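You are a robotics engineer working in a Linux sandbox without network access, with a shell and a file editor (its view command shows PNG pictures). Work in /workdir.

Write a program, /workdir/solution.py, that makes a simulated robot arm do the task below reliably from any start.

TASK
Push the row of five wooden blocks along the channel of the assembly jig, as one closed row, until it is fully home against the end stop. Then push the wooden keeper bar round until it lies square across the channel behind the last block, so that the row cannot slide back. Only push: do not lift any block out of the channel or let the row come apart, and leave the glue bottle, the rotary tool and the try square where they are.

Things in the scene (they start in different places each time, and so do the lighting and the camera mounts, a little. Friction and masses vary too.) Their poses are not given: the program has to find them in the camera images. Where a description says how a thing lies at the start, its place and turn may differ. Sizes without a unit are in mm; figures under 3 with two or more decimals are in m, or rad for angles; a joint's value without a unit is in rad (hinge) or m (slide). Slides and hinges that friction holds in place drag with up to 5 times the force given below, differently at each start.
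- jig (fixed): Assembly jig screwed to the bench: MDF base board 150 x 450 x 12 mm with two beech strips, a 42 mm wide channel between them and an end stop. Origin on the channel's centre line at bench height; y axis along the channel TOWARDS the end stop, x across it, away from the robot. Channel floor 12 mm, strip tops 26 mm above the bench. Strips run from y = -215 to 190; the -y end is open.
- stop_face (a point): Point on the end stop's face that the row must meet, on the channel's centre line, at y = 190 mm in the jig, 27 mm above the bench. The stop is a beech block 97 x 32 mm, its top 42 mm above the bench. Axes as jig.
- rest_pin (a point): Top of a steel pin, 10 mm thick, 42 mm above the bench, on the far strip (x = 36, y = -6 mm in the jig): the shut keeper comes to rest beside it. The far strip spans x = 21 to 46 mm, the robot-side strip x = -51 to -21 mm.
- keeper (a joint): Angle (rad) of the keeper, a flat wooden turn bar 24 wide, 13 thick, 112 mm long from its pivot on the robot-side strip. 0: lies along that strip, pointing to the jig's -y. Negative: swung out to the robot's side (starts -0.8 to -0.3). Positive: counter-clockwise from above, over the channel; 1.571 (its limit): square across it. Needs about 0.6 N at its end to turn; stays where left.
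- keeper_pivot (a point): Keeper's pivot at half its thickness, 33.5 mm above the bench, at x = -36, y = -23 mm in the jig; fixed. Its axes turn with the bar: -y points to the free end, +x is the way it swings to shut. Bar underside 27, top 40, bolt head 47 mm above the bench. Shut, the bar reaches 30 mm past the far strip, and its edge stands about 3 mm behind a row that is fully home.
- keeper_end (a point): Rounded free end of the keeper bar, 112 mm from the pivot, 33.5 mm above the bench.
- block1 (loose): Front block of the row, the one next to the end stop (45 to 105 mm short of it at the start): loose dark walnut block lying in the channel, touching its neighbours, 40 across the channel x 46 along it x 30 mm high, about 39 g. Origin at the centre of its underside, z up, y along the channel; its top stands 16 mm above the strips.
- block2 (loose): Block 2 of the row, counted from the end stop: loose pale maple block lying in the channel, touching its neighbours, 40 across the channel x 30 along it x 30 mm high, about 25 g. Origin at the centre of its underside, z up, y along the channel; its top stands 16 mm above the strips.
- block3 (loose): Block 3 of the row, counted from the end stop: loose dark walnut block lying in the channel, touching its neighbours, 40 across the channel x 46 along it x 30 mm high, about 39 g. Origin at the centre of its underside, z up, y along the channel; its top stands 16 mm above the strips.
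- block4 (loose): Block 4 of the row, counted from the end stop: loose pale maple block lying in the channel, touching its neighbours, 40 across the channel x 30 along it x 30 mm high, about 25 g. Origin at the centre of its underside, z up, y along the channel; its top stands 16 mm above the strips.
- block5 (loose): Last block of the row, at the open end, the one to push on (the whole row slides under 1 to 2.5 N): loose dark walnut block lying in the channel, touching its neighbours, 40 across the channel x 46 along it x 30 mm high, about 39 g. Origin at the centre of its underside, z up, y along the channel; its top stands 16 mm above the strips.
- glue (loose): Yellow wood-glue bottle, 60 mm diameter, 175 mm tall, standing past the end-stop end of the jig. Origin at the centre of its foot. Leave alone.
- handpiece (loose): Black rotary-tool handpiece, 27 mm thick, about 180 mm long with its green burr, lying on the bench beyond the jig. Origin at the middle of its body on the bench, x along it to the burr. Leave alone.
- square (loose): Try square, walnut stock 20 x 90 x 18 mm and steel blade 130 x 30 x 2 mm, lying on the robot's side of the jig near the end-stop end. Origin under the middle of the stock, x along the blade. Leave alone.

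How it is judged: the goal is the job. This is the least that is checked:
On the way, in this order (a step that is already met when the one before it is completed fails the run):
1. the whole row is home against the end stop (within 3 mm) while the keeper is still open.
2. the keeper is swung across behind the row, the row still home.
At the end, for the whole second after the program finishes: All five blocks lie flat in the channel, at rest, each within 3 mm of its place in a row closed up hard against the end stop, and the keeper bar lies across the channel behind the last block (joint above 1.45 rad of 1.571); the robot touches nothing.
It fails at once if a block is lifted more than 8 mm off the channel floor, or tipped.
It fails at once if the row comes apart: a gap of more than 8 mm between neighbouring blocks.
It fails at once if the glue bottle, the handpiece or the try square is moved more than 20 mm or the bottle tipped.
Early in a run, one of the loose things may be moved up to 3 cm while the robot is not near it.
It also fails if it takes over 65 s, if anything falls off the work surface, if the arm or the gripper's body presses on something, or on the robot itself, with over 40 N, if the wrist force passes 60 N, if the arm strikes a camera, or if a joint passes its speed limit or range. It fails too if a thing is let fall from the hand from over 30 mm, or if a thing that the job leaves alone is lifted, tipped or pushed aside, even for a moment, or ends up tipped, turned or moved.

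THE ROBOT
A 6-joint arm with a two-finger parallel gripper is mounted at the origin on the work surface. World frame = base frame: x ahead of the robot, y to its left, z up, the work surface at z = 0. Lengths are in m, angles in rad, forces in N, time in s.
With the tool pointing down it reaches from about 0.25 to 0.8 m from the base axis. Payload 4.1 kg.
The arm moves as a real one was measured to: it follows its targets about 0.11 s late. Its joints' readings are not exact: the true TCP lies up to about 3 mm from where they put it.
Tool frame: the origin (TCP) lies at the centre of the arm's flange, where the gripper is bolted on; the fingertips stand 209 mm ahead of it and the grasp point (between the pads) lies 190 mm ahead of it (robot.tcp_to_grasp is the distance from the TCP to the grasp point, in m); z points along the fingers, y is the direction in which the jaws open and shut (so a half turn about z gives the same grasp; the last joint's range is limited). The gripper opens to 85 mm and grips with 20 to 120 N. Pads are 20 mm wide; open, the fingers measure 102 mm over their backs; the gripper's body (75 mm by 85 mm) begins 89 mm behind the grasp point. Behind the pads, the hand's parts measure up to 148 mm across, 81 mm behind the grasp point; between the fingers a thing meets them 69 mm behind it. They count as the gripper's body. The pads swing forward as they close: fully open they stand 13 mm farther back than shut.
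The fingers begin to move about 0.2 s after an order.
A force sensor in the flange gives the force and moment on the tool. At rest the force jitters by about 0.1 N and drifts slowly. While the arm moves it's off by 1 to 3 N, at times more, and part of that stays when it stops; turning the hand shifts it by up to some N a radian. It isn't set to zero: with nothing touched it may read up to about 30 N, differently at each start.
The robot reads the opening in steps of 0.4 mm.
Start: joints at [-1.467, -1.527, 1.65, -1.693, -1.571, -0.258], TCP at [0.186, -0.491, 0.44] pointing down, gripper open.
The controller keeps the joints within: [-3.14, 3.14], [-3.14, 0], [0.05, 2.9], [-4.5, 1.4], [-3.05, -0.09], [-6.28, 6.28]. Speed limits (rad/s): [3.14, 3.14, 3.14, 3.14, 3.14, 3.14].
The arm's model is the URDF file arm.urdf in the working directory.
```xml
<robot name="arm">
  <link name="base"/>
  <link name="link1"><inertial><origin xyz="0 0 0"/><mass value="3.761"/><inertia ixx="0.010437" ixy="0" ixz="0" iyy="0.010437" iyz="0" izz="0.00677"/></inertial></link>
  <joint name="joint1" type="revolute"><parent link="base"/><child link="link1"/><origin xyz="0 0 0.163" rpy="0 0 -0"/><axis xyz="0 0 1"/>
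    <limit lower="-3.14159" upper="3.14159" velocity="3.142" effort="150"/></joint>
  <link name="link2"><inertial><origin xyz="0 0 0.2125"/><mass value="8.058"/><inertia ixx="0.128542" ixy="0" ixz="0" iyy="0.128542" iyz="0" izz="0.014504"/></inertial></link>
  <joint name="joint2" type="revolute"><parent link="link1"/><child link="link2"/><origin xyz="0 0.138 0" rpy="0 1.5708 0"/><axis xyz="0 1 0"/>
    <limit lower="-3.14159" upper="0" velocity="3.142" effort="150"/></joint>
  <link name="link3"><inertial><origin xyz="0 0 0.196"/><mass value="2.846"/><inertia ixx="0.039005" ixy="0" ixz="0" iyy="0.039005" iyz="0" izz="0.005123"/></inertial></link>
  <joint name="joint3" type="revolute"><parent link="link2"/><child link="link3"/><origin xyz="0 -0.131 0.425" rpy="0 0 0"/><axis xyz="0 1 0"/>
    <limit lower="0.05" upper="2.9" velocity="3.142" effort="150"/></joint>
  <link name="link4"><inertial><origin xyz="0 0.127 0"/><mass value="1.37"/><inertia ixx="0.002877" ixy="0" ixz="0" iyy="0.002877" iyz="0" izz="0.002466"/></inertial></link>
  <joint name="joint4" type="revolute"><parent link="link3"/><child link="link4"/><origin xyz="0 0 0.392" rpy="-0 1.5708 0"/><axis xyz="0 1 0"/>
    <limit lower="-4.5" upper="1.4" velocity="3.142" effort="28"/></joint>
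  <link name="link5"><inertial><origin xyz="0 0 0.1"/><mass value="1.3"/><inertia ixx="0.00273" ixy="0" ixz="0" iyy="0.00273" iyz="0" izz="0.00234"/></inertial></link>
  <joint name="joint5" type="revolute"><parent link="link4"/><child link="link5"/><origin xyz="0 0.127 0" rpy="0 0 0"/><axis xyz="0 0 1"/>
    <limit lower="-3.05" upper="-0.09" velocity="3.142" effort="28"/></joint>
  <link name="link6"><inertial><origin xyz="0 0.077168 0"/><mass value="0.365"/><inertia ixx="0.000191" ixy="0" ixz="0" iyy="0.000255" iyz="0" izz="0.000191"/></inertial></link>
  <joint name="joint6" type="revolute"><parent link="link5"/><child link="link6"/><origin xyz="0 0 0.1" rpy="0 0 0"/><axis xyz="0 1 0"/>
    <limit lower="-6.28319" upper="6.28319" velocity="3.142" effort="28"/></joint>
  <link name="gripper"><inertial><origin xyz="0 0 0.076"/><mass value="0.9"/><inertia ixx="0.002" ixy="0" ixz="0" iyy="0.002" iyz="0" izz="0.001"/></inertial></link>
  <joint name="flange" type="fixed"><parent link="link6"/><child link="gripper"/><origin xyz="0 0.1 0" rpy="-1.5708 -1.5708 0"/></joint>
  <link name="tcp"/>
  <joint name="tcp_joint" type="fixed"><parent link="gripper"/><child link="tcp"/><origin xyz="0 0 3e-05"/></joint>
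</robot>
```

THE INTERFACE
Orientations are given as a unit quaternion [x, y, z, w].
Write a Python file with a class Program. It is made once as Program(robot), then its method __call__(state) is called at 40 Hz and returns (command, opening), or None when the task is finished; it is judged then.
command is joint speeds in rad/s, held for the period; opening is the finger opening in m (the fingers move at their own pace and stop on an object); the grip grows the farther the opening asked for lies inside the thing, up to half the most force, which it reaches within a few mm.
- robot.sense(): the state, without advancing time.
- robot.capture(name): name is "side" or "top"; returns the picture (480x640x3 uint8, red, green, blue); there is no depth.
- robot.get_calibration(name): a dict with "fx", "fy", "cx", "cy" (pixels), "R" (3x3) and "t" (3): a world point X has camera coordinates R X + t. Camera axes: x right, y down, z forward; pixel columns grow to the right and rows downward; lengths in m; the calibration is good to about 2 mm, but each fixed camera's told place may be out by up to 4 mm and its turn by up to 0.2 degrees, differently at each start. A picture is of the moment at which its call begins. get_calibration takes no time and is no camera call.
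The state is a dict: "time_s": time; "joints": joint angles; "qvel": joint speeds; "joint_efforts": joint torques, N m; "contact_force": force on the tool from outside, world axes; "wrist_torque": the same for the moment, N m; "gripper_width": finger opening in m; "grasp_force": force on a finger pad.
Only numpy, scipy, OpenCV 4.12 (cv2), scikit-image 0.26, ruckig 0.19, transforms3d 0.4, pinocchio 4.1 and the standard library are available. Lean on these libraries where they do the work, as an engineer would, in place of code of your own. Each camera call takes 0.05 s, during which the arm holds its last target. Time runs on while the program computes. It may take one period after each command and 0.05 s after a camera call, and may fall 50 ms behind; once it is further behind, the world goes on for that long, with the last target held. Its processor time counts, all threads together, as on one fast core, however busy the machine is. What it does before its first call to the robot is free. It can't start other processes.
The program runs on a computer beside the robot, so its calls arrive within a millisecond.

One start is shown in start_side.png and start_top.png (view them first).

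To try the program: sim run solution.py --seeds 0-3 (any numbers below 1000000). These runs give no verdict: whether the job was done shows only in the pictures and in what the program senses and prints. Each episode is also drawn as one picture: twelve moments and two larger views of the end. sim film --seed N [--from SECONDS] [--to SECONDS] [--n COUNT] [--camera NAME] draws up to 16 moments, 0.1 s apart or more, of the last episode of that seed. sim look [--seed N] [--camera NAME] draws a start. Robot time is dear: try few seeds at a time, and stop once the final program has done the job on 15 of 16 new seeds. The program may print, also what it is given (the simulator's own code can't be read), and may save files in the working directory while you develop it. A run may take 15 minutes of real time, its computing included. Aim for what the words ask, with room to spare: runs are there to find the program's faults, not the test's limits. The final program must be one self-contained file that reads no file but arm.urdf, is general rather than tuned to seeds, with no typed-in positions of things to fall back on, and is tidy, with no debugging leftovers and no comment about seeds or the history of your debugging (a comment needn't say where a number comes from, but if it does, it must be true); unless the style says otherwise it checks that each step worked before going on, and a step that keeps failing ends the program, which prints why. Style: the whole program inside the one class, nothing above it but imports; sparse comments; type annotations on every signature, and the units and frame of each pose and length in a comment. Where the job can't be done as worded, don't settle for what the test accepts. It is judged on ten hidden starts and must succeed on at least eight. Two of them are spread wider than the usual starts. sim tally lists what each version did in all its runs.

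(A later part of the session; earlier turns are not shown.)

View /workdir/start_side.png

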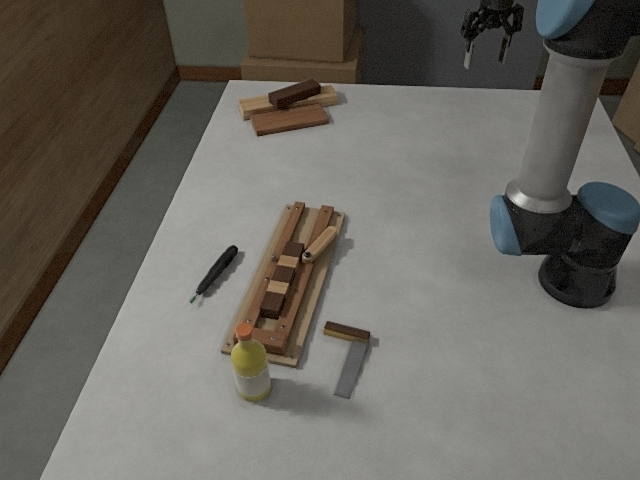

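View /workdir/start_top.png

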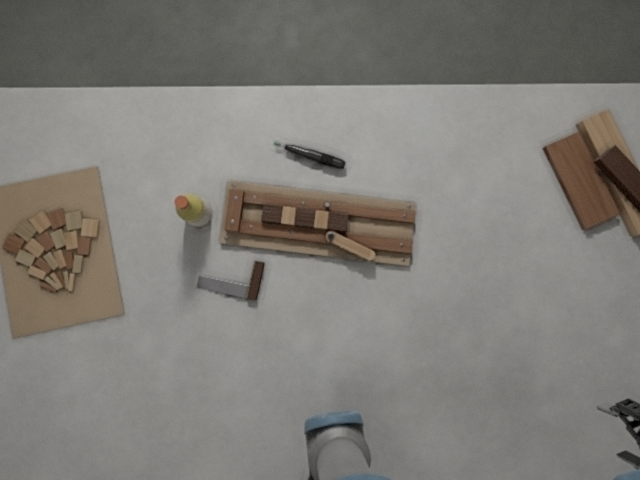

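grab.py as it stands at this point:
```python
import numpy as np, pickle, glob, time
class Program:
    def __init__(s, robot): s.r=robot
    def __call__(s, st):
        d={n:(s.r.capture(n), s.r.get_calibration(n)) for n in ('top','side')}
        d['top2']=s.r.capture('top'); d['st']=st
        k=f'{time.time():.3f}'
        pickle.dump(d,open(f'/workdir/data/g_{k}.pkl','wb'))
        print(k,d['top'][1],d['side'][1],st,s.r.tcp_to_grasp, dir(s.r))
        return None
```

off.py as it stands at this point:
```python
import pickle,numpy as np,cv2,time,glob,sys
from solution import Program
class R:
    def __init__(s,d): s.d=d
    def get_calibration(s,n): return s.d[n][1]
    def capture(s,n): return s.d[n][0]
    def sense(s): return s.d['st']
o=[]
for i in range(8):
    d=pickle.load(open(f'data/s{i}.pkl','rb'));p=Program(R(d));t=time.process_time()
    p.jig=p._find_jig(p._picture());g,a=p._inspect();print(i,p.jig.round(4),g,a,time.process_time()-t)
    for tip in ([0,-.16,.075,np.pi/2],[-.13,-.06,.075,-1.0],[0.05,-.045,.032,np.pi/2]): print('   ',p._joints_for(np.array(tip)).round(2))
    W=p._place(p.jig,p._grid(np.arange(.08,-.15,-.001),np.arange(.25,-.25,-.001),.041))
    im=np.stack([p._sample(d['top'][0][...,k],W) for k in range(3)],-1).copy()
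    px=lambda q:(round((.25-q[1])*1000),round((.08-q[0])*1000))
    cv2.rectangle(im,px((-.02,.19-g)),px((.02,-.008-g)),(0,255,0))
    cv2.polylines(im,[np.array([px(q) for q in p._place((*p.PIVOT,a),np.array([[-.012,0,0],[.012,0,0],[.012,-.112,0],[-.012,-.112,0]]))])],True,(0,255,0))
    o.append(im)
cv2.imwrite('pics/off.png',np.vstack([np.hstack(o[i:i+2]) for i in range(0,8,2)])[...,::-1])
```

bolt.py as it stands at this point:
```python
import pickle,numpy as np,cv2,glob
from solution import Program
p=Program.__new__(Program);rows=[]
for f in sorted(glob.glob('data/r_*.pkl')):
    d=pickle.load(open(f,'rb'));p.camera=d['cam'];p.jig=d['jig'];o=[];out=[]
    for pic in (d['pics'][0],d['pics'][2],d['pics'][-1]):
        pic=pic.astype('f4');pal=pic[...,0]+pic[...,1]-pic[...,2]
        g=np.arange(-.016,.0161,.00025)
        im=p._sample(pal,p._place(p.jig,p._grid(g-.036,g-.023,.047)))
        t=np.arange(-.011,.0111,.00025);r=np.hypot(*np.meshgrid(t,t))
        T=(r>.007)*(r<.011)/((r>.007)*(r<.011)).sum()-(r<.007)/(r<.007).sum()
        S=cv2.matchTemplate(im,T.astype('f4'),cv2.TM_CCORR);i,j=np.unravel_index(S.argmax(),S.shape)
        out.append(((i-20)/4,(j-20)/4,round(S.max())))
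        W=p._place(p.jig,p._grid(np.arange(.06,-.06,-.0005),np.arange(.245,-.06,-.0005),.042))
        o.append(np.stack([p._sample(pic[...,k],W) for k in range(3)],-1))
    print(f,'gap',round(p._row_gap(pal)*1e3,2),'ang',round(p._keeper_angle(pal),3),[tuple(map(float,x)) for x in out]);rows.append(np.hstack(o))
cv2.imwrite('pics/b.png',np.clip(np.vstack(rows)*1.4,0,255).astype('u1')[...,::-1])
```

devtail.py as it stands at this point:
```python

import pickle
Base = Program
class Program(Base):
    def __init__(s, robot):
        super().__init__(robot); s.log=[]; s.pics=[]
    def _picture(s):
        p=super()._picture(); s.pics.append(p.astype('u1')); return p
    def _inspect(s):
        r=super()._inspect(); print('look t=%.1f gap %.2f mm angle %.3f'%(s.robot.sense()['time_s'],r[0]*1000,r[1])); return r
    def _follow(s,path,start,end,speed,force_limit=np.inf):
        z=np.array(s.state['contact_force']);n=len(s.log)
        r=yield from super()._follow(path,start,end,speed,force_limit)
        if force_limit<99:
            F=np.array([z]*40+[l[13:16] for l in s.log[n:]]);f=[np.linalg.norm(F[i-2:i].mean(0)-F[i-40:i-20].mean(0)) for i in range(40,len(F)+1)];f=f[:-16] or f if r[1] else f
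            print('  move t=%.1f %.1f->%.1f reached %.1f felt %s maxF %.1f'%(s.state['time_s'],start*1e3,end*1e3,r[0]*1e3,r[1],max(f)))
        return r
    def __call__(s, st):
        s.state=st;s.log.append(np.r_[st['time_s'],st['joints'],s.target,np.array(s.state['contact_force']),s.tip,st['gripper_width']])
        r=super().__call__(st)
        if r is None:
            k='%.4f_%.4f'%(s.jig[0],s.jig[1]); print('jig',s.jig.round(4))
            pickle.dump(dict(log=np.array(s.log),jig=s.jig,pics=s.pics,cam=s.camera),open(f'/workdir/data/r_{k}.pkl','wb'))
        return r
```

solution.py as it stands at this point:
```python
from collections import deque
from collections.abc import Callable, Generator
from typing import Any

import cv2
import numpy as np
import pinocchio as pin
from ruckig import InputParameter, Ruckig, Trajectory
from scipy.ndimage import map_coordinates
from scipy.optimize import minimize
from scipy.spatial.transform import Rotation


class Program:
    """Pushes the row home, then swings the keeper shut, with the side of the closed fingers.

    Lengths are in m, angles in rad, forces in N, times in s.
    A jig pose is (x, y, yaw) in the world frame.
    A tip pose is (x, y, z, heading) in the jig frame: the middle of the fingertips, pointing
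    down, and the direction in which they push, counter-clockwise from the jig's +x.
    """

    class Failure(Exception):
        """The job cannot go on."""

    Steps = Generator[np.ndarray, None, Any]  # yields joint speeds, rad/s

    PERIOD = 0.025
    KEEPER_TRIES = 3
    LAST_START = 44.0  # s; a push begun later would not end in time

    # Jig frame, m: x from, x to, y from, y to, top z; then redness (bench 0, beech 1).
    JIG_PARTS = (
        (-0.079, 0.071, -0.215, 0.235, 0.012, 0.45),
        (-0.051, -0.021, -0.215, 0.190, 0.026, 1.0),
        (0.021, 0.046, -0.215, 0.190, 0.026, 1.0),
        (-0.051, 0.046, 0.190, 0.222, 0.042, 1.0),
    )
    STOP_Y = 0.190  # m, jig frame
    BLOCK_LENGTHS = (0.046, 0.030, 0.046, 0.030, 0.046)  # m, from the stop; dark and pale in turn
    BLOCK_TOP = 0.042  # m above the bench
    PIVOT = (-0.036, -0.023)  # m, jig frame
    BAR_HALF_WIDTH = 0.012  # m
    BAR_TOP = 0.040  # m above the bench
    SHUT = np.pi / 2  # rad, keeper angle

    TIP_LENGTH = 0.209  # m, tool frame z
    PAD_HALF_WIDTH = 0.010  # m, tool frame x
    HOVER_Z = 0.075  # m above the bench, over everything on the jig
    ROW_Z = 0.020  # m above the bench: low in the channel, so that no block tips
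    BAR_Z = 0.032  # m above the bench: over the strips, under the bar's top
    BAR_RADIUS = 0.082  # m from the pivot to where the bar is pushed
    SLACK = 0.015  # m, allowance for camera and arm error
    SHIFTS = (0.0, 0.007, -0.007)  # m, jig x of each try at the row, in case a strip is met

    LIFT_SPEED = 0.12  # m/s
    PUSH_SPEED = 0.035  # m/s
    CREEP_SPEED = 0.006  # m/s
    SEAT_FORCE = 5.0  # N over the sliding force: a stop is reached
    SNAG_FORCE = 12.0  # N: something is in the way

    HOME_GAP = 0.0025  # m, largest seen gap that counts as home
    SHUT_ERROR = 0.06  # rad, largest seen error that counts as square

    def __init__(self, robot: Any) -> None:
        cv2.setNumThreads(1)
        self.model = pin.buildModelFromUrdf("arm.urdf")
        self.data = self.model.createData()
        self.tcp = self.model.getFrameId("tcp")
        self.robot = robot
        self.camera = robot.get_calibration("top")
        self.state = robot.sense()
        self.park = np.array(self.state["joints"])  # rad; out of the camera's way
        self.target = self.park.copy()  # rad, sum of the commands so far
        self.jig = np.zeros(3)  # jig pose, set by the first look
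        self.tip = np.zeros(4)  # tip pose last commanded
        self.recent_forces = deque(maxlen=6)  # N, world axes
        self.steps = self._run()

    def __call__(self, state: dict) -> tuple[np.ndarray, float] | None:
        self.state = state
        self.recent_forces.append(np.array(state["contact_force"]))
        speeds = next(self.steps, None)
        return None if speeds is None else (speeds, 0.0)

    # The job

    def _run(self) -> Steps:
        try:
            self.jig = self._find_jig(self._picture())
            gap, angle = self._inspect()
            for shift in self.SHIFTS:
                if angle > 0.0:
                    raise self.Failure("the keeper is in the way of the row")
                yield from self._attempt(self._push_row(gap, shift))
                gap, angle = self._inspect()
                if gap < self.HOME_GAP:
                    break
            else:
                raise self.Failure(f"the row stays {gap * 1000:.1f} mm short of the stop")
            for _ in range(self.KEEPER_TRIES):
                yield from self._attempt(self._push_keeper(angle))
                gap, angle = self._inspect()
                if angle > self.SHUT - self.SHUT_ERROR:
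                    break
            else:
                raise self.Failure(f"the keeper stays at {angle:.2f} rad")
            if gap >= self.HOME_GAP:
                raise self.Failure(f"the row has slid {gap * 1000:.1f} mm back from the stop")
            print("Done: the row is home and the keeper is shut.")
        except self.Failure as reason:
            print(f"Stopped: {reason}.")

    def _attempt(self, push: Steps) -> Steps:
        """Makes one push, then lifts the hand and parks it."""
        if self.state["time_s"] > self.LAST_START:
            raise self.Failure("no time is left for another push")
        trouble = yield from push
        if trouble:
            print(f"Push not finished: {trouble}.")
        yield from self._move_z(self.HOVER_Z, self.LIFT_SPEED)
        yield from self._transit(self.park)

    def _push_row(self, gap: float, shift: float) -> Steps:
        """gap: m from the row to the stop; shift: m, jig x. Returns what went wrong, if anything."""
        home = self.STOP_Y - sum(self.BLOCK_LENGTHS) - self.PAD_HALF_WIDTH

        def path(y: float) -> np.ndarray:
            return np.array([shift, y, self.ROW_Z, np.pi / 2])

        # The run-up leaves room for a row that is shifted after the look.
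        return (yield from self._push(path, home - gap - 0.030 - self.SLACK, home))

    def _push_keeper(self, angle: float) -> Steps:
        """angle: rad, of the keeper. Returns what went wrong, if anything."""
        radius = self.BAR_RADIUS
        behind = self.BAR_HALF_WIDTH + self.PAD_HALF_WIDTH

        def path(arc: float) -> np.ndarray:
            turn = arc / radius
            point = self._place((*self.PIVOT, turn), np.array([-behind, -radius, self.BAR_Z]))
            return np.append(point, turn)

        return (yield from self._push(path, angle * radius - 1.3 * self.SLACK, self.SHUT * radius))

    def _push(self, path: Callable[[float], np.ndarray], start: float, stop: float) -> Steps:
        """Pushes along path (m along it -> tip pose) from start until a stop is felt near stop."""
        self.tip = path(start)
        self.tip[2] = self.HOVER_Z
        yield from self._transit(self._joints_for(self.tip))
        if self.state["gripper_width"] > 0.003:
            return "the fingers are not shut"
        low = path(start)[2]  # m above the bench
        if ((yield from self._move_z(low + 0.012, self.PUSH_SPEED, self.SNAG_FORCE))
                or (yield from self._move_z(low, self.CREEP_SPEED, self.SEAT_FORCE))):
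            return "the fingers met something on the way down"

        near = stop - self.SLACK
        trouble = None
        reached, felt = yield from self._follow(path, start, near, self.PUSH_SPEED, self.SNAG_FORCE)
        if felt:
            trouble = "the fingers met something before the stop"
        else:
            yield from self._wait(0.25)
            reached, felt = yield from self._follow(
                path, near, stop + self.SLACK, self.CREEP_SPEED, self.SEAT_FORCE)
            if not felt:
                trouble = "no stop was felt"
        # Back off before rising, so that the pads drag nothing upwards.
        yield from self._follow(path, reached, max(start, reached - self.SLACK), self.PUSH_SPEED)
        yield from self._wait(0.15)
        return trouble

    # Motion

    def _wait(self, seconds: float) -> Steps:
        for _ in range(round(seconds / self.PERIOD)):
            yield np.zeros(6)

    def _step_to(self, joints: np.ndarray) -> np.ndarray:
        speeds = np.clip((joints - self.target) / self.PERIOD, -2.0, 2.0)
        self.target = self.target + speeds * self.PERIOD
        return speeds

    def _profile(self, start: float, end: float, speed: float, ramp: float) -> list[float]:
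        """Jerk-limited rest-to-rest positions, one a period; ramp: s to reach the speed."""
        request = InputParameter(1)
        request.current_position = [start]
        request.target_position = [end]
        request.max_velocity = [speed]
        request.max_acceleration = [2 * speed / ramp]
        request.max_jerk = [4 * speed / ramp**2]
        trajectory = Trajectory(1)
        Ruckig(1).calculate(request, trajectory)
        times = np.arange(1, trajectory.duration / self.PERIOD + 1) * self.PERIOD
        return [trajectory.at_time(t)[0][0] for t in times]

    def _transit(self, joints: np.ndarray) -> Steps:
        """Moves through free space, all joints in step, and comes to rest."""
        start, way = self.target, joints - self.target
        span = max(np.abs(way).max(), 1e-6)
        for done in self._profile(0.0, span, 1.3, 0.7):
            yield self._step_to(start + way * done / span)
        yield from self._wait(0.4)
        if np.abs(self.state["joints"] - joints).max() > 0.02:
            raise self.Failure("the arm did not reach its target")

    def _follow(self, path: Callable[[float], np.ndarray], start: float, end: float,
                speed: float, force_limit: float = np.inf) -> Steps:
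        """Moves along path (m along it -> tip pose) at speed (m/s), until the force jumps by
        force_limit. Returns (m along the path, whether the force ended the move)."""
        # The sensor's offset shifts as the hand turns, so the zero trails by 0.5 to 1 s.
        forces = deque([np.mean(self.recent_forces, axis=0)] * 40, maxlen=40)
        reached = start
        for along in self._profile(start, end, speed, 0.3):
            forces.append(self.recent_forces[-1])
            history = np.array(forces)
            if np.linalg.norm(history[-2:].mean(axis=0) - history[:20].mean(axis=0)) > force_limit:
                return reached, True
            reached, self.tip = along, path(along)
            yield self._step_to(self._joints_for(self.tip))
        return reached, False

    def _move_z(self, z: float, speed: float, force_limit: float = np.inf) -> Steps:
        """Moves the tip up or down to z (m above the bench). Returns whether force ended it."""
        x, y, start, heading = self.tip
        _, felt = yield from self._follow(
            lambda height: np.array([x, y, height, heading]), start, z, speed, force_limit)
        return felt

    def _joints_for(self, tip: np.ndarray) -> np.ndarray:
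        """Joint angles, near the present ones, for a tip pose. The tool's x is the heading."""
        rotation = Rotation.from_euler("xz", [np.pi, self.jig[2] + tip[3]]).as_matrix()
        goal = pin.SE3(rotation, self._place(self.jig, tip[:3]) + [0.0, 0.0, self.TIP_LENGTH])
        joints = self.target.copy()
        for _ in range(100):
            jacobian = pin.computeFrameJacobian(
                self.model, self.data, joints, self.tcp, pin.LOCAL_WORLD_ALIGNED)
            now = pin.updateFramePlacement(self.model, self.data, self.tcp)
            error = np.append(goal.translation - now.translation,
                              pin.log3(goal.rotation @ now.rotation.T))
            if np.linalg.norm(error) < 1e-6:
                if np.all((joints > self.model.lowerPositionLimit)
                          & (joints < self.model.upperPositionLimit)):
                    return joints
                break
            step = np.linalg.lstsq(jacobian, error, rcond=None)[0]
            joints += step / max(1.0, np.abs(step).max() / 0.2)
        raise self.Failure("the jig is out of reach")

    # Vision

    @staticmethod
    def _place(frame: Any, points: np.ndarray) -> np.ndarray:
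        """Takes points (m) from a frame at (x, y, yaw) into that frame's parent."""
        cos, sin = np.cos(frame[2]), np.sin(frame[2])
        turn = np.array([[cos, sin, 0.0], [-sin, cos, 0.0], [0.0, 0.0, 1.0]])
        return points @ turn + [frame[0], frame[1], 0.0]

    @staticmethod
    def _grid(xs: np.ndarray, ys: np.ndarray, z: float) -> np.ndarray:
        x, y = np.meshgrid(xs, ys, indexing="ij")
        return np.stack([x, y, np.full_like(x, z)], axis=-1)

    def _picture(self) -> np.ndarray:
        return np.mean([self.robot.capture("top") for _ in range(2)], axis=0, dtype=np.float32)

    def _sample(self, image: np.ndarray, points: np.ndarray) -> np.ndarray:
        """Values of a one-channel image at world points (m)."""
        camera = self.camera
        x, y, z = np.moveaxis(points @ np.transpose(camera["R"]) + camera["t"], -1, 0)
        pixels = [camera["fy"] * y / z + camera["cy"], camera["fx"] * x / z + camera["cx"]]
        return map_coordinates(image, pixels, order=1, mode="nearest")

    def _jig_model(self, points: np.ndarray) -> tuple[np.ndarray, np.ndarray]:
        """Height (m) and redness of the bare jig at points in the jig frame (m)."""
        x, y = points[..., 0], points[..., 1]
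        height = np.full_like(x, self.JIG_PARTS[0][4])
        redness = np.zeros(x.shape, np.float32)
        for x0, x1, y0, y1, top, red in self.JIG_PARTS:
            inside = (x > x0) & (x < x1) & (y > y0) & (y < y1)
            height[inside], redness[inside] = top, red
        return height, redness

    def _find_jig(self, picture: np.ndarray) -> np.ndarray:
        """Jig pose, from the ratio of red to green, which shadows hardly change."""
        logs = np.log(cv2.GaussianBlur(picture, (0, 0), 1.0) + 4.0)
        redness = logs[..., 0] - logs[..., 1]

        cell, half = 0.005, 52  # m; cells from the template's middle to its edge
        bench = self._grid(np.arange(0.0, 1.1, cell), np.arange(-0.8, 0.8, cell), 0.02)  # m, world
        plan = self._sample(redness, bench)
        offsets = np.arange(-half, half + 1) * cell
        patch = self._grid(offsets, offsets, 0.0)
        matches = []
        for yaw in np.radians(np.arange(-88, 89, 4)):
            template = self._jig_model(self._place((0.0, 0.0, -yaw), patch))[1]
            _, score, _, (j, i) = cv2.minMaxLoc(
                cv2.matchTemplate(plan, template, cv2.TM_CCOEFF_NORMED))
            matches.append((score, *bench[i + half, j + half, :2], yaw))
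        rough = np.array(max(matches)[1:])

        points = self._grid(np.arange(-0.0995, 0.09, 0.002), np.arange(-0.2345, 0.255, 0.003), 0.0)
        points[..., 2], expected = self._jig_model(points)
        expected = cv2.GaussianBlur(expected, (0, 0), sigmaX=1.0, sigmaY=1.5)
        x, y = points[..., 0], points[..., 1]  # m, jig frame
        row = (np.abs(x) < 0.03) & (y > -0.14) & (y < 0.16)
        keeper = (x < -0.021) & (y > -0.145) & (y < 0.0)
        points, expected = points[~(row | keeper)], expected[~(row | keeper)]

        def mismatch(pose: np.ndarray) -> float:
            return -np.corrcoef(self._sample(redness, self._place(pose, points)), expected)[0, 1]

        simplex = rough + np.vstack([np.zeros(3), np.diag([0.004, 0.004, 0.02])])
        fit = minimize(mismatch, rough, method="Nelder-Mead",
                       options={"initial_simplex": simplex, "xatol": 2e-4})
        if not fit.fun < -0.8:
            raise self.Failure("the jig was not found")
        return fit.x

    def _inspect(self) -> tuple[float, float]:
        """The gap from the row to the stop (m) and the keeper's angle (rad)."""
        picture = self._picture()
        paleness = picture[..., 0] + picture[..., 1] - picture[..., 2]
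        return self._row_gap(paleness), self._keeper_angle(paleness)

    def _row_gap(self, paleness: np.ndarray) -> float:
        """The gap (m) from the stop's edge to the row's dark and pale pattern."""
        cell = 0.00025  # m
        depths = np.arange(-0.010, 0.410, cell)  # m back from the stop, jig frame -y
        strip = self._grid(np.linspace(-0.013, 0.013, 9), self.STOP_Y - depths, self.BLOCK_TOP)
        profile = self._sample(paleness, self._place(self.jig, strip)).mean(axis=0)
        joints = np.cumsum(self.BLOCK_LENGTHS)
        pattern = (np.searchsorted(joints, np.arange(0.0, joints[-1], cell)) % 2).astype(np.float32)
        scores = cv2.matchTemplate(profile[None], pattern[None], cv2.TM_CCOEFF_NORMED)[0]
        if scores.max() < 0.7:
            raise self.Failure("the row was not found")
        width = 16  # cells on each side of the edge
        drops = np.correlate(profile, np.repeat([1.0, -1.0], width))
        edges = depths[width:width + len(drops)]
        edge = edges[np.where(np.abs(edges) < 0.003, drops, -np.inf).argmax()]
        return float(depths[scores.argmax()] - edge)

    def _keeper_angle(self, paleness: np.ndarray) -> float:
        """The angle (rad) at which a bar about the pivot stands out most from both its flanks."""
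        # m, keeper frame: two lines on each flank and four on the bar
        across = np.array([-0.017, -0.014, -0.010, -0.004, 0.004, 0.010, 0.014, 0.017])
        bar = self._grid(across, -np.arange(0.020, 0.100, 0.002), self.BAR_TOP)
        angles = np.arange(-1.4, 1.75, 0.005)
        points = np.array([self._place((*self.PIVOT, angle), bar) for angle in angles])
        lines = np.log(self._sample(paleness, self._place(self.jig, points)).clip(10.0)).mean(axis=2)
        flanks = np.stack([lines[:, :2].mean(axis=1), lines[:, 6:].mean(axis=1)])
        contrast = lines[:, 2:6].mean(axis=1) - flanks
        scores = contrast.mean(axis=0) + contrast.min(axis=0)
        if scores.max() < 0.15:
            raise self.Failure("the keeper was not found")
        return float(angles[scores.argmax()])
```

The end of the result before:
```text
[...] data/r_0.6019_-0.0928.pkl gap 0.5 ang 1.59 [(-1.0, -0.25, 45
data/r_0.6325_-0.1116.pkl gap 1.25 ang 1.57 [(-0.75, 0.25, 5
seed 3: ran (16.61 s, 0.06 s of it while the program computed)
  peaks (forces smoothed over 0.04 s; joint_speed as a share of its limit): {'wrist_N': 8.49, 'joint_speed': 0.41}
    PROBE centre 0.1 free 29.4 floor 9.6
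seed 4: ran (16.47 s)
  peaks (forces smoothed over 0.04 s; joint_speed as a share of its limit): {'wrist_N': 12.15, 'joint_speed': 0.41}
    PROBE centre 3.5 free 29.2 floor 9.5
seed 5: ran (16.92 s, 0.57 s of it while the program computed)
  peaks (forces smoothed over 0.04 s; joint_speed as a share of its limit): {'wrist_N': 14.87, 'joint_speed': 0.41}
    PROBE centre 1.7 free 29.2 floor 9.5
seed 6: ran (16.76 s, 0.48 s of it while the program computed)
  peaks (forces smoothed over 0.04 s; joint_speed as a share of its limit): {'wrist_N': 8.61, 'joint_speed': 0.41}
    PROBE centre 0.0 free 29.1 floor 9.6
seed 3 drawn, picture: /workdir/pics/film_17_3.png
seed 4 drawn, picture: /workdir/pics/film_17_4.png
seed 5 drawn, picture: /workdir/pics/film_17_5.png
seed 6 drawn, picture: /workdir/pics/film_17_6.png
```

```bash
cd /workdir; sed -i 's/BAR_Z = 0.032/BAR_Z = 0.031/' solution.py; sed -i '/print(k/d' grab.py; sim run grab.py --seeds 20-39 | tail -1
cat > off.py <<'E'
import pickle,numpy as np,cv2,glob
src=open('solution.py').read()
src=src.replace("        if scores.max() <","        S.append(scores.max())\n        if scores.max() <").replace("        if not fit.fun","        S.extend([max(matches)[0],-fit.fun])\n        if not fit.fun")
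S=[];exec(src)
class R:
    def __init__(s,d): s.d=d
    def get_calibration(s,n): return s.d[n][1]
    def capture(s,n): return s.d[n][0]
    def sense(s): return s.d['st']
o=[]
for f in sorted(glob.glob('data/g_*.pkl')):
    S.clear();d=pickle.load(open(f,'rb'));p=Program(R(d))
    p.jig=p._find_jig(p._picture());g,a=p._inspect();print(p.jig.round(3),round(g,4),round(a,2),np.round(S,2))
    W=p._place(p.jig,p._grid(np.arange(.08,-.15,-.001),np.arange(.25,-.25,-.001),.041))
    im=np.stack([p._sample(d['top'][0][...,k],W) for k in range(3)],-1).copy()
    px=lambda q:(round((.25-q[1])*1000),round((.08-q[0])*1000))
    cv2.rectangle(im,px((-.02,.19-g)),px((.02,-.008-g)),(0,255,0))
    cv2.polylines(im,[np.array([px(q) for q in p._place((*p.PIVOT,a),np.array([[-.012,0,0],[.012,0,0],[.012,-.112,0],[-.012,-.112,0]]))])],True,(0,255,0))
    o.append(im)
cv2.imwrite('pics/off.png',np.vstack([np.hstack(o[i:i+4]) for i in range(0,20,4)])[...,::-1])
for f in sorted(glob.glob('data/r_*.pkl')):
    S.clear();d=pickle.load(open(f,'rb'));p.camera=d['cam'];p.jig=d['jig'];p._picture=lambda:d['pics'][-1].astype('f4');print(p._inspect(),np.round(S,2))
E
python off.py
```

View /workdir/pics/off.png

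```text
20 run
[ 0.658 -0.024 -0.246] 0.0468 -0.69 [0.92 0.96 0.97 0.79]
[ 0.591  0.032 -0.233] 0.0543 -0.71 [0.91 0.96 0.97 1.04]
[ 0.474 -0.084  0.017] 0.1033 -0.4 [0.92 0.95 0.97 0.95]
[ 0.625 -0.046  0.091] 0.0463 -0.58 [0.93 0.96 0.97 0.92]
[ 0.64  -0.066  0.005] 0.072 -0.69 [0.89 0.96 0.97 0.99]
[ 0.577 -0.146 -0.077] 0.0915 -0.64 [0.92 0.96 0.98 0.88]
[ 0.637 -0.132 -0.102] 0.0578 -0.77 [0.9  0.95 0.98 1.03]
[ 0.621 -0.086 -0.275] 0.0855 -0.33 [0.93 0.96 0.97 1.15]
[ 0.648 -0.138  0.126] 0.0733 -0.42 [0.93 0.96 0.97 1.11]
[ 0.586  0.022 -0.138] 0.104 -0.68 [0.93 0.97 0.97 0.98]
[ 0.603 -0.117  0.056] 0.0518 -0.71 [0.91 0.96 0.97 0.69]
[ 0.507 -0.003 -0.016] 0.104 -0.41 [0.9  0.96 0.98 1.36]
[ 0.587 -0.105 -0.105] 0.0473 -0.29 [0.92 0.97 0.97 0.78]
[ 0.62  -0.002 -0.146] 0.0833 -0.43 [0.92 0.96 0.97 1.1 ]
[ 0.524 -0.06   0.095] 0.0575 -0.53 [0.94 0.97 0.97 1.02]
[ 0.598 -0.05   0.269] 0.1048 -0.36 [0.93 0.97 0.97 0.85]
[ 0.576  0.029 -0.057] 0.0753 -0.33 [0.92 0.97 0.98 1.16]
[ 0.536 -0.154  0.125] 0.0783 -0.51 [0.89 0.96 0.98 1.27]
[ 0.513 -0.033  0.081] 0.101 -0.31 [0.94 0.97 0.97 1.09]
[ 0.487 -0.145 -0.113] 0.0585 -0.31 [0.89 0.96 0.97 0.79]
(0.0002500000000000002, 1.5499999999999372) [0.98 0.9 ]
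(0.0010000000000000009, 1.5999999999999361) [0.98 1.14]
(0.0007500000000000007, 1.5749999999999367) [0.98 1.1 ]
(0.0005000000000000004, 1.5899999999999364) [0.98 1.03]
(0.0012500000000000011, 1.5699999999999368) [0.98 0.89]
```

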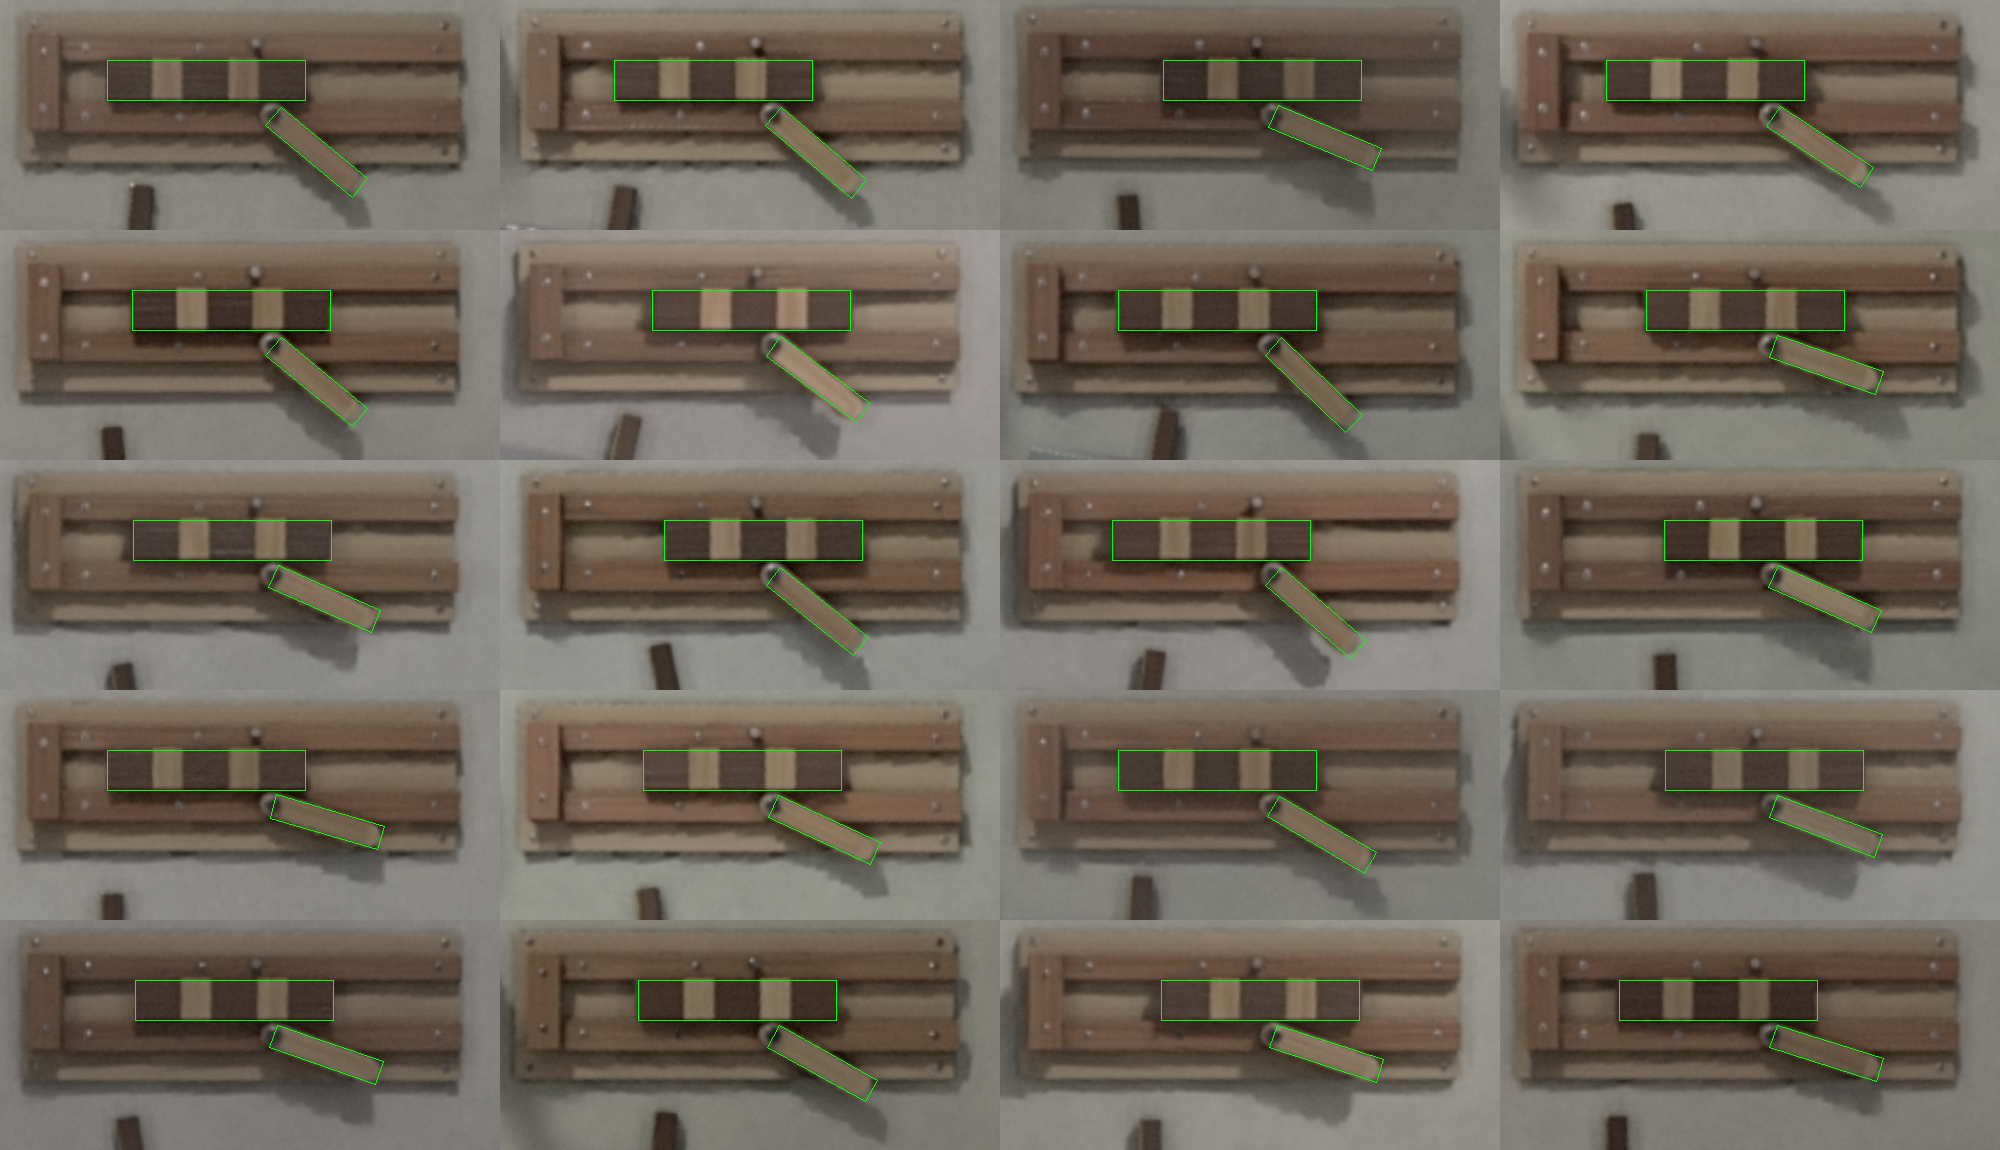

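```bash
cd /workdir; python - <<'E'
s=open('solution.py').read()
def rep(a,b,n=1):
    global s
    assert s.count(a)==n,a
    s=s.replace(a,b)
rep("self.jig = self._find_jig(self._picture())","self.jig = yield from self._look(self._find_jig)")
rep("gap, angle = self._inspect()","gap, angle = yield from self._look(self._inspect)",3)
rep('''    def _inspect(self) -> ''','''    def _inspect(self, picture: np.ndarray) -> ''')
rep("        picture = self._picture()\n","")
rep('''    def _sample(''','''    def _look(self, read: Callable[[np.ndarray], Any]) -> Steps:
        """Returns what read finds in a new picture, looking again if it finds nothing."""
        for _ in range(self.TRIES - 1):
            try:
                return read(self._picture())
            except self.Failure:
                yield from self._wait(0.5)
        return read(self._picture())

    def _sample(''')
rep("KEEPER_TRIES","TRIES",2)
rep('''print("Done: the row is home and the keeper is shut.")''','''print(f"Done: the row is home (seen gap {gap * 1000:.1f} mm) "
                  f"and the keeper is shut (seen at {angle:.2f} rad).")''')
rep('''"""gap: m from the row to the stop; shift: m, jig x. Returns what went wrong, if anything."""''','''"""gap: m from the row to the stop; shift: m, jig x. Returns what went wrong, if any."""''')
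rep("        lines = np.log(self._sample(paleness, self._place(self.jig, points)).clip(10.0)).mean(axis=2)\n","        values = self._sample(paleness, self._place(self.jig, points))\n        lines = np.log(values.clip(10.0)).mean(axis=2)\n")
open('solution.py','w').write(s)
d=open('devtail.py').read().replace("def _inspect(s):","def _inspect(s,p):").replace("super()._inspect()","super()._inspect(p)")
open('devtail.py','w').write(d)
E
cat > inj.py <<'E'

Dev=Program
class Program(Dev):
    def _push_row(s,gap,shift): return (yield from super()._push_row(gap,shift+.017))
E
cat solution.py devtail.py inj.py | sed 's#data/r_#data/p_#' > inject.py; sim run inject.py --seeds 6; cat solution.py
```

```text
seed 6: ran (54.3 s, 0.3 s of it while the program computed)
  peaks (forces smoothed over 0.04 s; joint_speed as a share of its limit): {'wrist_N': 8.89, 'joint_speed': 0.41}
  printed:
    look t=0.2 gap 67.25 mm angle -0.310
      move t=4.1 75.0->32.0 reached 32.0 felt False maxF 1.7
      move t=5.7 32.0->20.0 reached 23.3 felt True maxF 1.1
    Push not finished: the fingers met something on the way down.
    look t=8.9 gap 67.25 mm angle -0.310
      move t=12.9 75.0->32.0 reached 32.0 felt False maxF 1.5
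      move t=14.4 32.0->20.0 reached 23.6 felt True maxF 1.6
    Push not finished: the fingers met something on the way down.
    look t=17.6 gap 67.25 mm angle -0.310
      move t=21.6 75.0->32.0 reached 32.0 felt False maxF 1.5
      move t=23.9 32.0->20.0 reached 20.0 felt False maxF 1.5
      move t=27.0 -130.3->-33.0 reached -33.0 felt False maxF 1.6
      move t=30.7 -33.0->-3.0 reached -13.1 felt True maxF 1.4
    look t=34.7 gap 1.00 mm angle -0.315
      move t=37.9 75.0->43.0 reached 43.0 felt False maxF 1.3
      move t=40.2 43.0->31.0 reached 31.0 felt False maxF 1.4
      move t=45.0 -45.3->113.8 reached 113.8 felt False maxF 3.6
      move t=48.9 113.8->143.8 reached 134.2 felt True maxF 1.5
    look t=53.0 gap 1.00 mm angle 1.590
    Done: the row is home (seen gap 1.0 mm) and the keeper is shut (seen at 1.59 rad).
    jig [ 0.6737 -0.002  -0.0703]
seed 6 drawn, picture: /workdir/pics/film_38_6.png
1 run
from collections import deque
from collections.abc import Callable, Generator
from typing import Any

import cv2
import numpy as np
import pinocchio as pin
from ruckig import InputParameter, Ruckig, Trajectory
from scipy.ndimage import map_coordinates
from scipy.optimize import minimize
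from scipy.spatial.transform import Rotation


class Program:
    """Pushes the row home, then swings the keeper shut, with the side of the closed fingers.

    Lengths are in m, angles in rad, forces in N, times in s.
    A jig pose is (x, y, yaw) in the world frame.
    A tip pose is (x, y, z, heading) in the jig frame: the middle of the fingertips, pointing
    down, and the direction in which they push, counter-clockwise from the jig's +x.
    """

    class Failure(Exception):
        """The job cannot go on."""

    Steps = Generator[np.ndarray, None, Any]  # yields joint speeds, rad/s

    PERIOD = 0.025
    TRIES = 3
    LAST_START = 44.0  # s; a push begun later would not end in time

    # Jig frame, m: x from, x to, y from, y to, top z; then redness (bench 0, beech 1).
    JIG_PARTS = (
        (-0.079, 0.071, -0.215, 0.235, 0.012, 0.45),
        (-0.051, -0.021, -0.215, 0.190, 0.026, 1.0),
        (0.021, 0.046, -0.215, 0.190, 0.026, 1.0),
        (-0.051, 0.046, 0.190, 0.222, 0.042, 1.0),
    )
    STOP_Y = 0.190  # m, jig frame
    BLOCK_LENGTHS = (0.046, 0.030, 0.046, 0.030, 0.046)  # m, from the stop; dark and pale in turn
    BLOCK_TOP = 0.042  # m above the bench
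    PIVOT = (-0.036, -0.023)  # m, jig frame
    BAR_HALF_WIDTH = 0.012  # m
    BAR_TOP = 0.040  # m above the bench
    SHUT = np.pi / 2  # rad, keeper angle

    TIP_LENGTH = 0.209  # m, tool frame z
    PAD_HALF_WIDTH = 0.010  # m, tool frame x
    HOVER_Z = 0.075  # m above the bench, over everything on the jig
    ROW_Z = 0.020  # m above the bench: low in the channel, so that no block tips
    BAR_Z = 0.031  # m above the bench: over the strips, under the bar's top
    BAR_RADIUS = 0.082  # m from the pivot to where the bar is pushed
    SLACK = 0.015  # m, allowance for camera and arm error
    SHIFTS = (0.0, 0.007, -0.007)  # m, jig x of each try at the row, in case a strip is met

    LIFT_SPEED = 0.12  # m/s
    PUSH_SPEED = 0.035  # m/s
    CREEP_SPEED = 0.006  # m/s
    SEAT_FORCE = 5.0  # N over the sliding force: a stop is reached
    SNAG_FORCE = 12.0  # N: something is in the way

    HOME_GAP = 0.0025  # m, largest seen gap that counts as home
    SHUT_ERROR = 0.06  # rad, largest seen error that counts as square

    def __init__(self, robot: Any) -> None:
        cv2.setNumThreads(1)
        self.model = pin.buildModelFromUrdf("arm.urdf")
        self.data = self.model.createData()
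        self.tcp = self.model.getFrameId("tcp")
        self.robot = robot
        self.camera = robot.get_calibration("top")
        self.state = robot.sense()
        self.park = np.array(self.state["joints"])  # rad; out of the camera's way
        self.target = self.park.copy()  # rad, sum of the commands so far
        self.jig = np.zeros(3)  # jig pose, set by the first look
        self.tip = np.zeros(4)  # tip pose last commanded
        self.recent_forces = deque(maxlen=6)  # N, world axes
        self.steps = self._run()

    def __call__(self, state: dict) -> tuple[np.ndarray, float] | None:
        self.state = state
        self.recent_forces.append(np.array(state["contact_force"]))
        speeds = next(self.steps, None)
        return None if speeds is None else (speeds, 0.0)

    # The job

    def _run(self) -> Steps:
        try:
            self.jig = yield from self._look(self._find_jig)
            gap, angle = yield from self._look(self._inspect)
            for shift in self.SHIFTS:
                if angle > 0.0:
                    raise self.Failure("the keeper is in the way of the row")
                yield from self._attempt(self._push_row(gap, shift))
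                gap, angle = yield from self._look(self._inspect)
                if gap < self.HOME_GAP:
                    break
            else:
                raise self.Failure(f"the row stays {gap * 1000:.1f} mm short of the stop")
            for _ in range(self.TRIES):
                yield from self._attempt(self._push_keeper(angle))
                gap, angle = yield from self._look(self._inspect)
                if angle > self.SHUT - self.SHUT_ERROR:
                    break
            else:
                raise self.Failure(f"the keeper stays at {angle:.2f} rad")
            if gap >= self.HOME_GAP:
                raise self.Failure(f"the row has slid {gap * 1000:.1f} mm back from the stop")
            print(f"Done: the row is home (seen gap {gap * 1000:.1f} mm) "
                  f"and the keeper is shut (seen at {angle:.2f} rad).")
        except self.Failure as reason:
            print(f"Stopped: {reason}.")

    def _attempt(self, push: Steps) -> Steps:
        """Makes one push, then lifts the hand and parks it."""
        if self.state["time_s"] > self.LAST_START:
            raise self.Failure("no time is left for another push")
        trouble = yield from push
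        if trouble:
            print(f"Push not finished: {trouble}.")
        yield from self._move_z(self.HOVER_Z, self.LIFT_SPEED)
        yield from self._transit(self.park)

    def _push_row(self, gap: float, shift: float) -> Steps:
        """gap: m from the row to the stop; shift: m, jig x. Returns what went wrong, if any."""
        home = self.STOP_Y - sum(self.BLOCK_LENGTHS) - self.PAD_HALF_WIDTH

        def path(y: float) -> np.ndarray:
            return np.array([shift, y, self.ROW_Z, np.pi / 2])

        # The run-up leaves room for a row that is shifted after the look.
        return (yield from self._push(path, home - gap - 0.030 - self.SLACK, home))

    def _push_keeper(self, angle: float) -> Steps:
        """angle: rad, of the keeper. Returns what went wrong, if anything."""
        radius = self.BAR_RADIUS
        behind = self.BAR_HALF_WIDTH + self.PAD_HALF_WIDTH

        def path(arc: float) -> np.ndarray:
            turn = arc / radius
            point = self._place((*self.PIVOT, turn), np.array([-behind, -radius, self.BAR_Z]))
            return np.append(point, turn)

        return (yield from self._push(path, angle * radius - 1.3 * self.SLACK, self.SHUT * radius))

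    def _push(self, path: Callable[[float], np.ndarray], start: float, stop: float) -> Steps:
        """Pushes along path (m along it -> tip pose) from start until a stop is felt near stop."""
        self.tip = path(start)
        self.tip[2] = self.HOVER_Z
        yield from self._transit(self._joints_for(self.tip))
        if self.state["gripper_width"] > 0.003:
            return "the fingers are not shut"
        low = path(start)[2]  # m above the bench
        if ((yield from self._move_z(low + 0.012, self.PUSH_SPEED, self.SNAG_FORCE))
                or (yield from self._move_z(low, self.CREEP_SPEED, self.SEAT_FORCE))):
            return "the fingers met something on the way down"

        near = stop - self.SLACK
        trouble = None
        reached, felt = yield from self._follow(path, start, near, self.PUSH_SPEED, self.SNAG_FORCE)
        if felt:
            trouble = "the fingers met something before the stop"
        else:
            yield from self._wait(0.25)
            reached, felt = yield from self._follow(
                path, near, stop + self.SLACK, self.CREEP_SPEED, self.SEAT_FORCE)
            if not felt:
                trouble = "no stop was felt"
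        # Back off before rising, so that the pads drag nothing upwards.
        yield from self._follow(path, reached, max(start, reached - self.SLACK), self.PUSH_SPEED)
        yield from self._wait(0.15)
        return trouble

    # Motion

    def _wait(self, seconds: float) -> Steps:
        for _ in range(round(seconds / self.PERIOD)):
            yield np.zeros(6)

    def _step_to(self, joints: np.ndarray) -> np.ndarray:
        speeds = np.clip((joints - self.target) / self.PERIOD, -2.0, 2.0)
        self.target = self.target + speeds * self.PERIOD
        return speeds

    def _profile(self, start: float, end: float, speed: float, ramp: float) -> list[float]:
        """Jerk-limited rest-to-rest positions, one a period; ramp: s to reach the speed."""
        request = InputParameter(1)
        request.current_position = [start]
        request.target_position = [end]
        request.max_velocity = [speed]
        request.max_acceleration = [2 * speed / ramp]
        request.max_jerk = [4 * speed / ramp**2]
        trajectory = Trajectory(1)
        Ruckig(1).calculate(request, trajectory)
        times = np.arange(1, trajectory.duration / self.PERIOD + 1) * self.PERIOD
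        return [trajectory.at_time(t)[0][0] for t in times]

    def _transit(self, joints: np.ndarray) -> Steps:
        """Moves through free space, all joints in step, and comes to rest."""
        start, way = self.target, joints - self.target
        span = max(np.abs(way).max(), 1e-6)
        for done in self._profile(0.0, span, 1.3, 0.7):
            yield self._step_to(start + way * done / span)
        yield from self._wait(0.4)
        if np.abs(self.state["joints"] - joints).max() > 0.02:
            raise self.Failure("the arm did not reach its target")

    def _follow(self, path: Callable[[float], np.ndarray], start: float, end: float,
                speed: float, force_limit: float = np.inf) -> Steps:
        """Moves along path (m along it -> tip pose) at speed (m/s), until the force jumps by
        force_limit. Returns (m along the path, whether the force ended the move)."""
        # The sensor's offset shifts as the hand turns, so the zero trails by 0.5 to 1 s.
        forces = deque([np.mean(self.recent_forces, axis=0)] * 40, maxlen=40)
        reached = start
        for along in self._profile(start, end, speed, 0.3):
            forces.append(self.recent_forces[-1])
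            history = np.array(forces)
            if np.linalg.norm(history[-2:].mean(axis=0) - history[:20].mean(axis=0)) > force_limit:
                return reached, True
            reached, self.tip = along, path(along)
            yield self._step_to(self._joints_for(self.tip))
        return reached, False

    def _move_z(self, z: float, speed: float, force_limit: float = np.inf) -> Steps:
        """Moves the tip up or down to z (m above the bench). Returns whether force ended it."""
        x, y, start, heading = self.tip
        _, felt = yield from self._follow(
            lambda height: np.array([x, y, height, heading]), start, z, speed, force_limit)
        return felt

    def _joints_for(self, tip: np.ndarray) -> np.ndarray:
        """Joint angles, near the present ones, for a tip pose. The tool's x is the heading."""
        rotation = Rotation.from_euler("xz", [np.pi, self.jig[2] + tip[3]]).as_matrix()
        goal = pin.SE3(rotation, self._place(self.jig, tip[:3]) + [0.0, 0.0, self.TIP_LENGTH])
        joints = self.target.copy()
        for _ in range(100):
            jacobian = pin.computeFrameJacobian(
                self.model, self.data, joints, self.tcp, pin.LOCAL_WORLD_ALIGNED)
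            now = pin.updateFramePlacement(self.model, self.data, self.tcp)
            error = np.append(goal.translation - now.translation,
                              pin.log3(goal.rotation @ now.rotation.T))
            if np.linalg.norm(error) < 1e-6:
                if np.all((joints > self.model.lowerPositionLimit)
                          & (joints < self.model.upperPositionLimit)):
                    return joints
                break
            step = np.linalg.lstsq(jacobian, error, rcond=None)[0]
            joints += step / max(1.0, np.abs(step).max() / 0.2)
        raise self.Failure("the jig is out of reach")

    # Vision

    @staticmethod
    def _place(frame: Any, points: np.ndarray) -> np.ndarray:
        """Takes points (m) from a frame at (x, y, yaw) into that frame's parent."""
        cos, sin = np.cos(frame[2]), np.sin(frame[2])
        turn = np.array([[cos, sin, 0.0], [-sin, cos, 0.0], [0.0, 0.0, 1.0]])
        return points @ turn + [frame[0], frame[1], 0.0]

    @staticmethod
    def _grid(xs: np.ndarray, ys: np.ndarray, z: float) -> np.ndarray:
        x, y = np.meshgrid(xs, ys, indexing="ij")
        return np.stack([x, y, np.full_like(x, z)], axis=-1)

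    def _picture(self) -> np.ndarray:
        return np.mean([self.robot.capture("top") for _ in range(2)], axis=0, dtype=np.float32)

    def _look(self, read: Callable[[np.ndarray], Any]) -> Steps:
        """Returns what read finds in a new picture, looking again if it finds nothing."""
        for _ in range(self.TRIES - 1):
            try:
                return read(self._picture())
            except self.Failure:
                yield from self._wait(0.5)
        return read(self._picture())

    def _sample(self, image: np.ndarray, points: np.ndarray) -> np.ndarray:
        """Values of a one-channel image at world points (m)."""
        camera = self.camera
        x, y, z = np.moveaxis(points @ np.transpose(camera["R"]) + camera["t"], -1, 0)
        pixels = [camera["fy"] * y / z + camera["cy"], camera["fx"] * x / z + camera["cx"]]
        return map_coordinates(image, pixels, order=1, mode="nearest")

    def _jig_model(self, points: np.ndarray) -> tuple[np.ndarray, np.ndarray]:
        """Height (m) and redness of the bare jig at points in the jig frame (m)."""
        x, y = points[..., 0], points[..., 1]
        height = np.full_like(x, self.JIG_PARTS[0][4])
        redness = np.zeros(x.shape, np.float32)
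        for x0, x1, y0, y1, top, red in self.JIG_PARTS:
            inside = (x > x0) & (x < x1) & (y > y0) & (y < y1)
            height[inside], redness[inside] = top, red
        return height, redness

    def _find_jig(self, picture: np.ndarray) -> np.ndarray:
        """Jig pose, from the ratio of red to green, which shadows hardly change."""
        logs = np.log(cv2.GaussianBlur(picture, (0, 0), 1.0) + 4.0)
        redness = logs[..., 0] - logs[..., 1]

        cell, half = 0.005, 52  # m; cells from the template's middle to its edge
        bench = self._grid(np.arange(0.0, 1.1, cell), np.arange(-0.8, 0.8, cell), 0.02)  # m, world
        plan = self._sample(redness, bench)
        offsets = np.arange(-half, half + 1) * cell
        patch = self._grid(offsets, offsets, 0.0)
        matches = []
        for yaw in np.radians(np.arange(-88, 89, 4)):
            template = self._jig_model(self._place((0.0, 0.0, -yaw), patch))[1]
            _, score, _, (j, i) = cv2.minMaxLoc(
                cv2.matchTemplate(plan, template, cv2.TM_CCOEFF_NORMED))
            matches.append((score, *bench[i + half, j + half, :2], yaw))
        rough = np.array(max(matches)[1:])

        points = self._grid(np.arange(-0.0995, 0.09, 0.002), np.arange(-0.2345, 0.255, 0.003), 0.0)
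        points[..., 2], expected = self._jig_model(points)
        expected = cv2.GaussianBlur(expected, (0, 0), sigmaX=1.0, sigmaY=1.5)
        x, y = points[..., 0], points[..., 1]  # m, jig frame
        row = (np.abs(x) < 0.03) & (y > -0.14) & (y < 0.16)
        keeper = (x < -0.021) & (y > -0.145) & (y < 0.0)
        points, expected = points[~(row | keeper)], expected[~(row | keeper)]

        def mismatch(pose: np.ndarray) -> float:
            return -np.corrcoef(self._sample(redness, self._place(pose, points)), expected)[0, 1]

        simplex = rough + np.vstack([np.zeros(3), np.diag([0.004, 0.004, 0.02])])
        fit = minimize(mismatch, rough, method="Nelder-Mead",
                       options={"initial_simplex": simplex, "xatol": 2e-4})
        if not fit.fun < -0.8:
            raise self.Failure("the jig was not found")
        return fit.x

    def _inspect(self, picture: np.ndarray) -> tuple[float, float]:
        """The gap from the row to the stop (m) and the keeper's angle (rad)."""
        paleness = picture[..., 0] + picture[..., 1] - picture[..., 2]
        return self._row_gap(paleness), self._keeper_angle(paleness)

    def _row_gap(self, paleness: np.ndarray) -> float:
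        """The gap (m) from the stop's edge to the row's dark and pale pattern."""
        cell = 0.00025  # m
        depths = np.arange(-0.010, 0.410, cell)  # m back from the stop, jig frame -y
        strip = self._grid(np.linspace(-0.013, 0.013, 9), self.STOP_Y - depths, self.BLOCK_TOP)
        profile = self._sample(paleness, self._place(self.jig, strip)).mean(axis=0)
        joints = np.cumsum(self.BLOCK_LENGTHS)
        pattern = (np.searchsorted(joints, np.arange(0.0, joints[-1], cell)) % 2).astype(np.float32)
        scores = cv2.matchTemplate(profile[None], pattern[None], cv2.TM_CCOEFF_NORMED)[0]
        if scores.max() < 0.7:
            raise self.Failure("the row was not found")
        width = 16  # cells on each side of the edge
        drops = np.correlate(profile, np.repeat([1.0, -1.0], width))
        edges = depths[width:width + len(drops)]
        edge = edges[np.where(np.abs(edges) < 0.003, drops, -np.inf).argmax()]
        return float(depths[scores.argmax()] - edge)

    def _keeper_angle(self, paleness: np.ndarray) -> float:
        """The angle (rad) at which a bar about the pivot stands out most from both its flanks."""
        # m, keeper frame: two lines on each flank and four on the bar
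        across = np.array([-0.017, -0.014, -0.010, -0.004, 0.004, 0.010, 0.014, 0.017])
        bar = self._grid(across, -np.arange(0.020, 0.100, 0.002), self.BAR_TOP)
        angles = np.arange(-1.4, 1.75, 0.005)
        points = np.array([self._place((*self.PIVOT, angle), bar) for angle in angles])
        values = self._sample(paleness, self._place(self.jig, points))
        lines = np.log(values.clip(10.0)).mean(axis=2)
        flanks = np.stack([lines[:, :2].mean(axis=1), lines[:, 6:].mean(axis=1)])
        contrast = lines[:, 2:6].mean(axis=1) - flanks
        scores = contrast.mean(axis=0) + contrast.min(axis=0)
        if scores.max() < 0.15:
            raise self.Failure("the keeper was not found")
        return float(angles[scores.argmax()])
```

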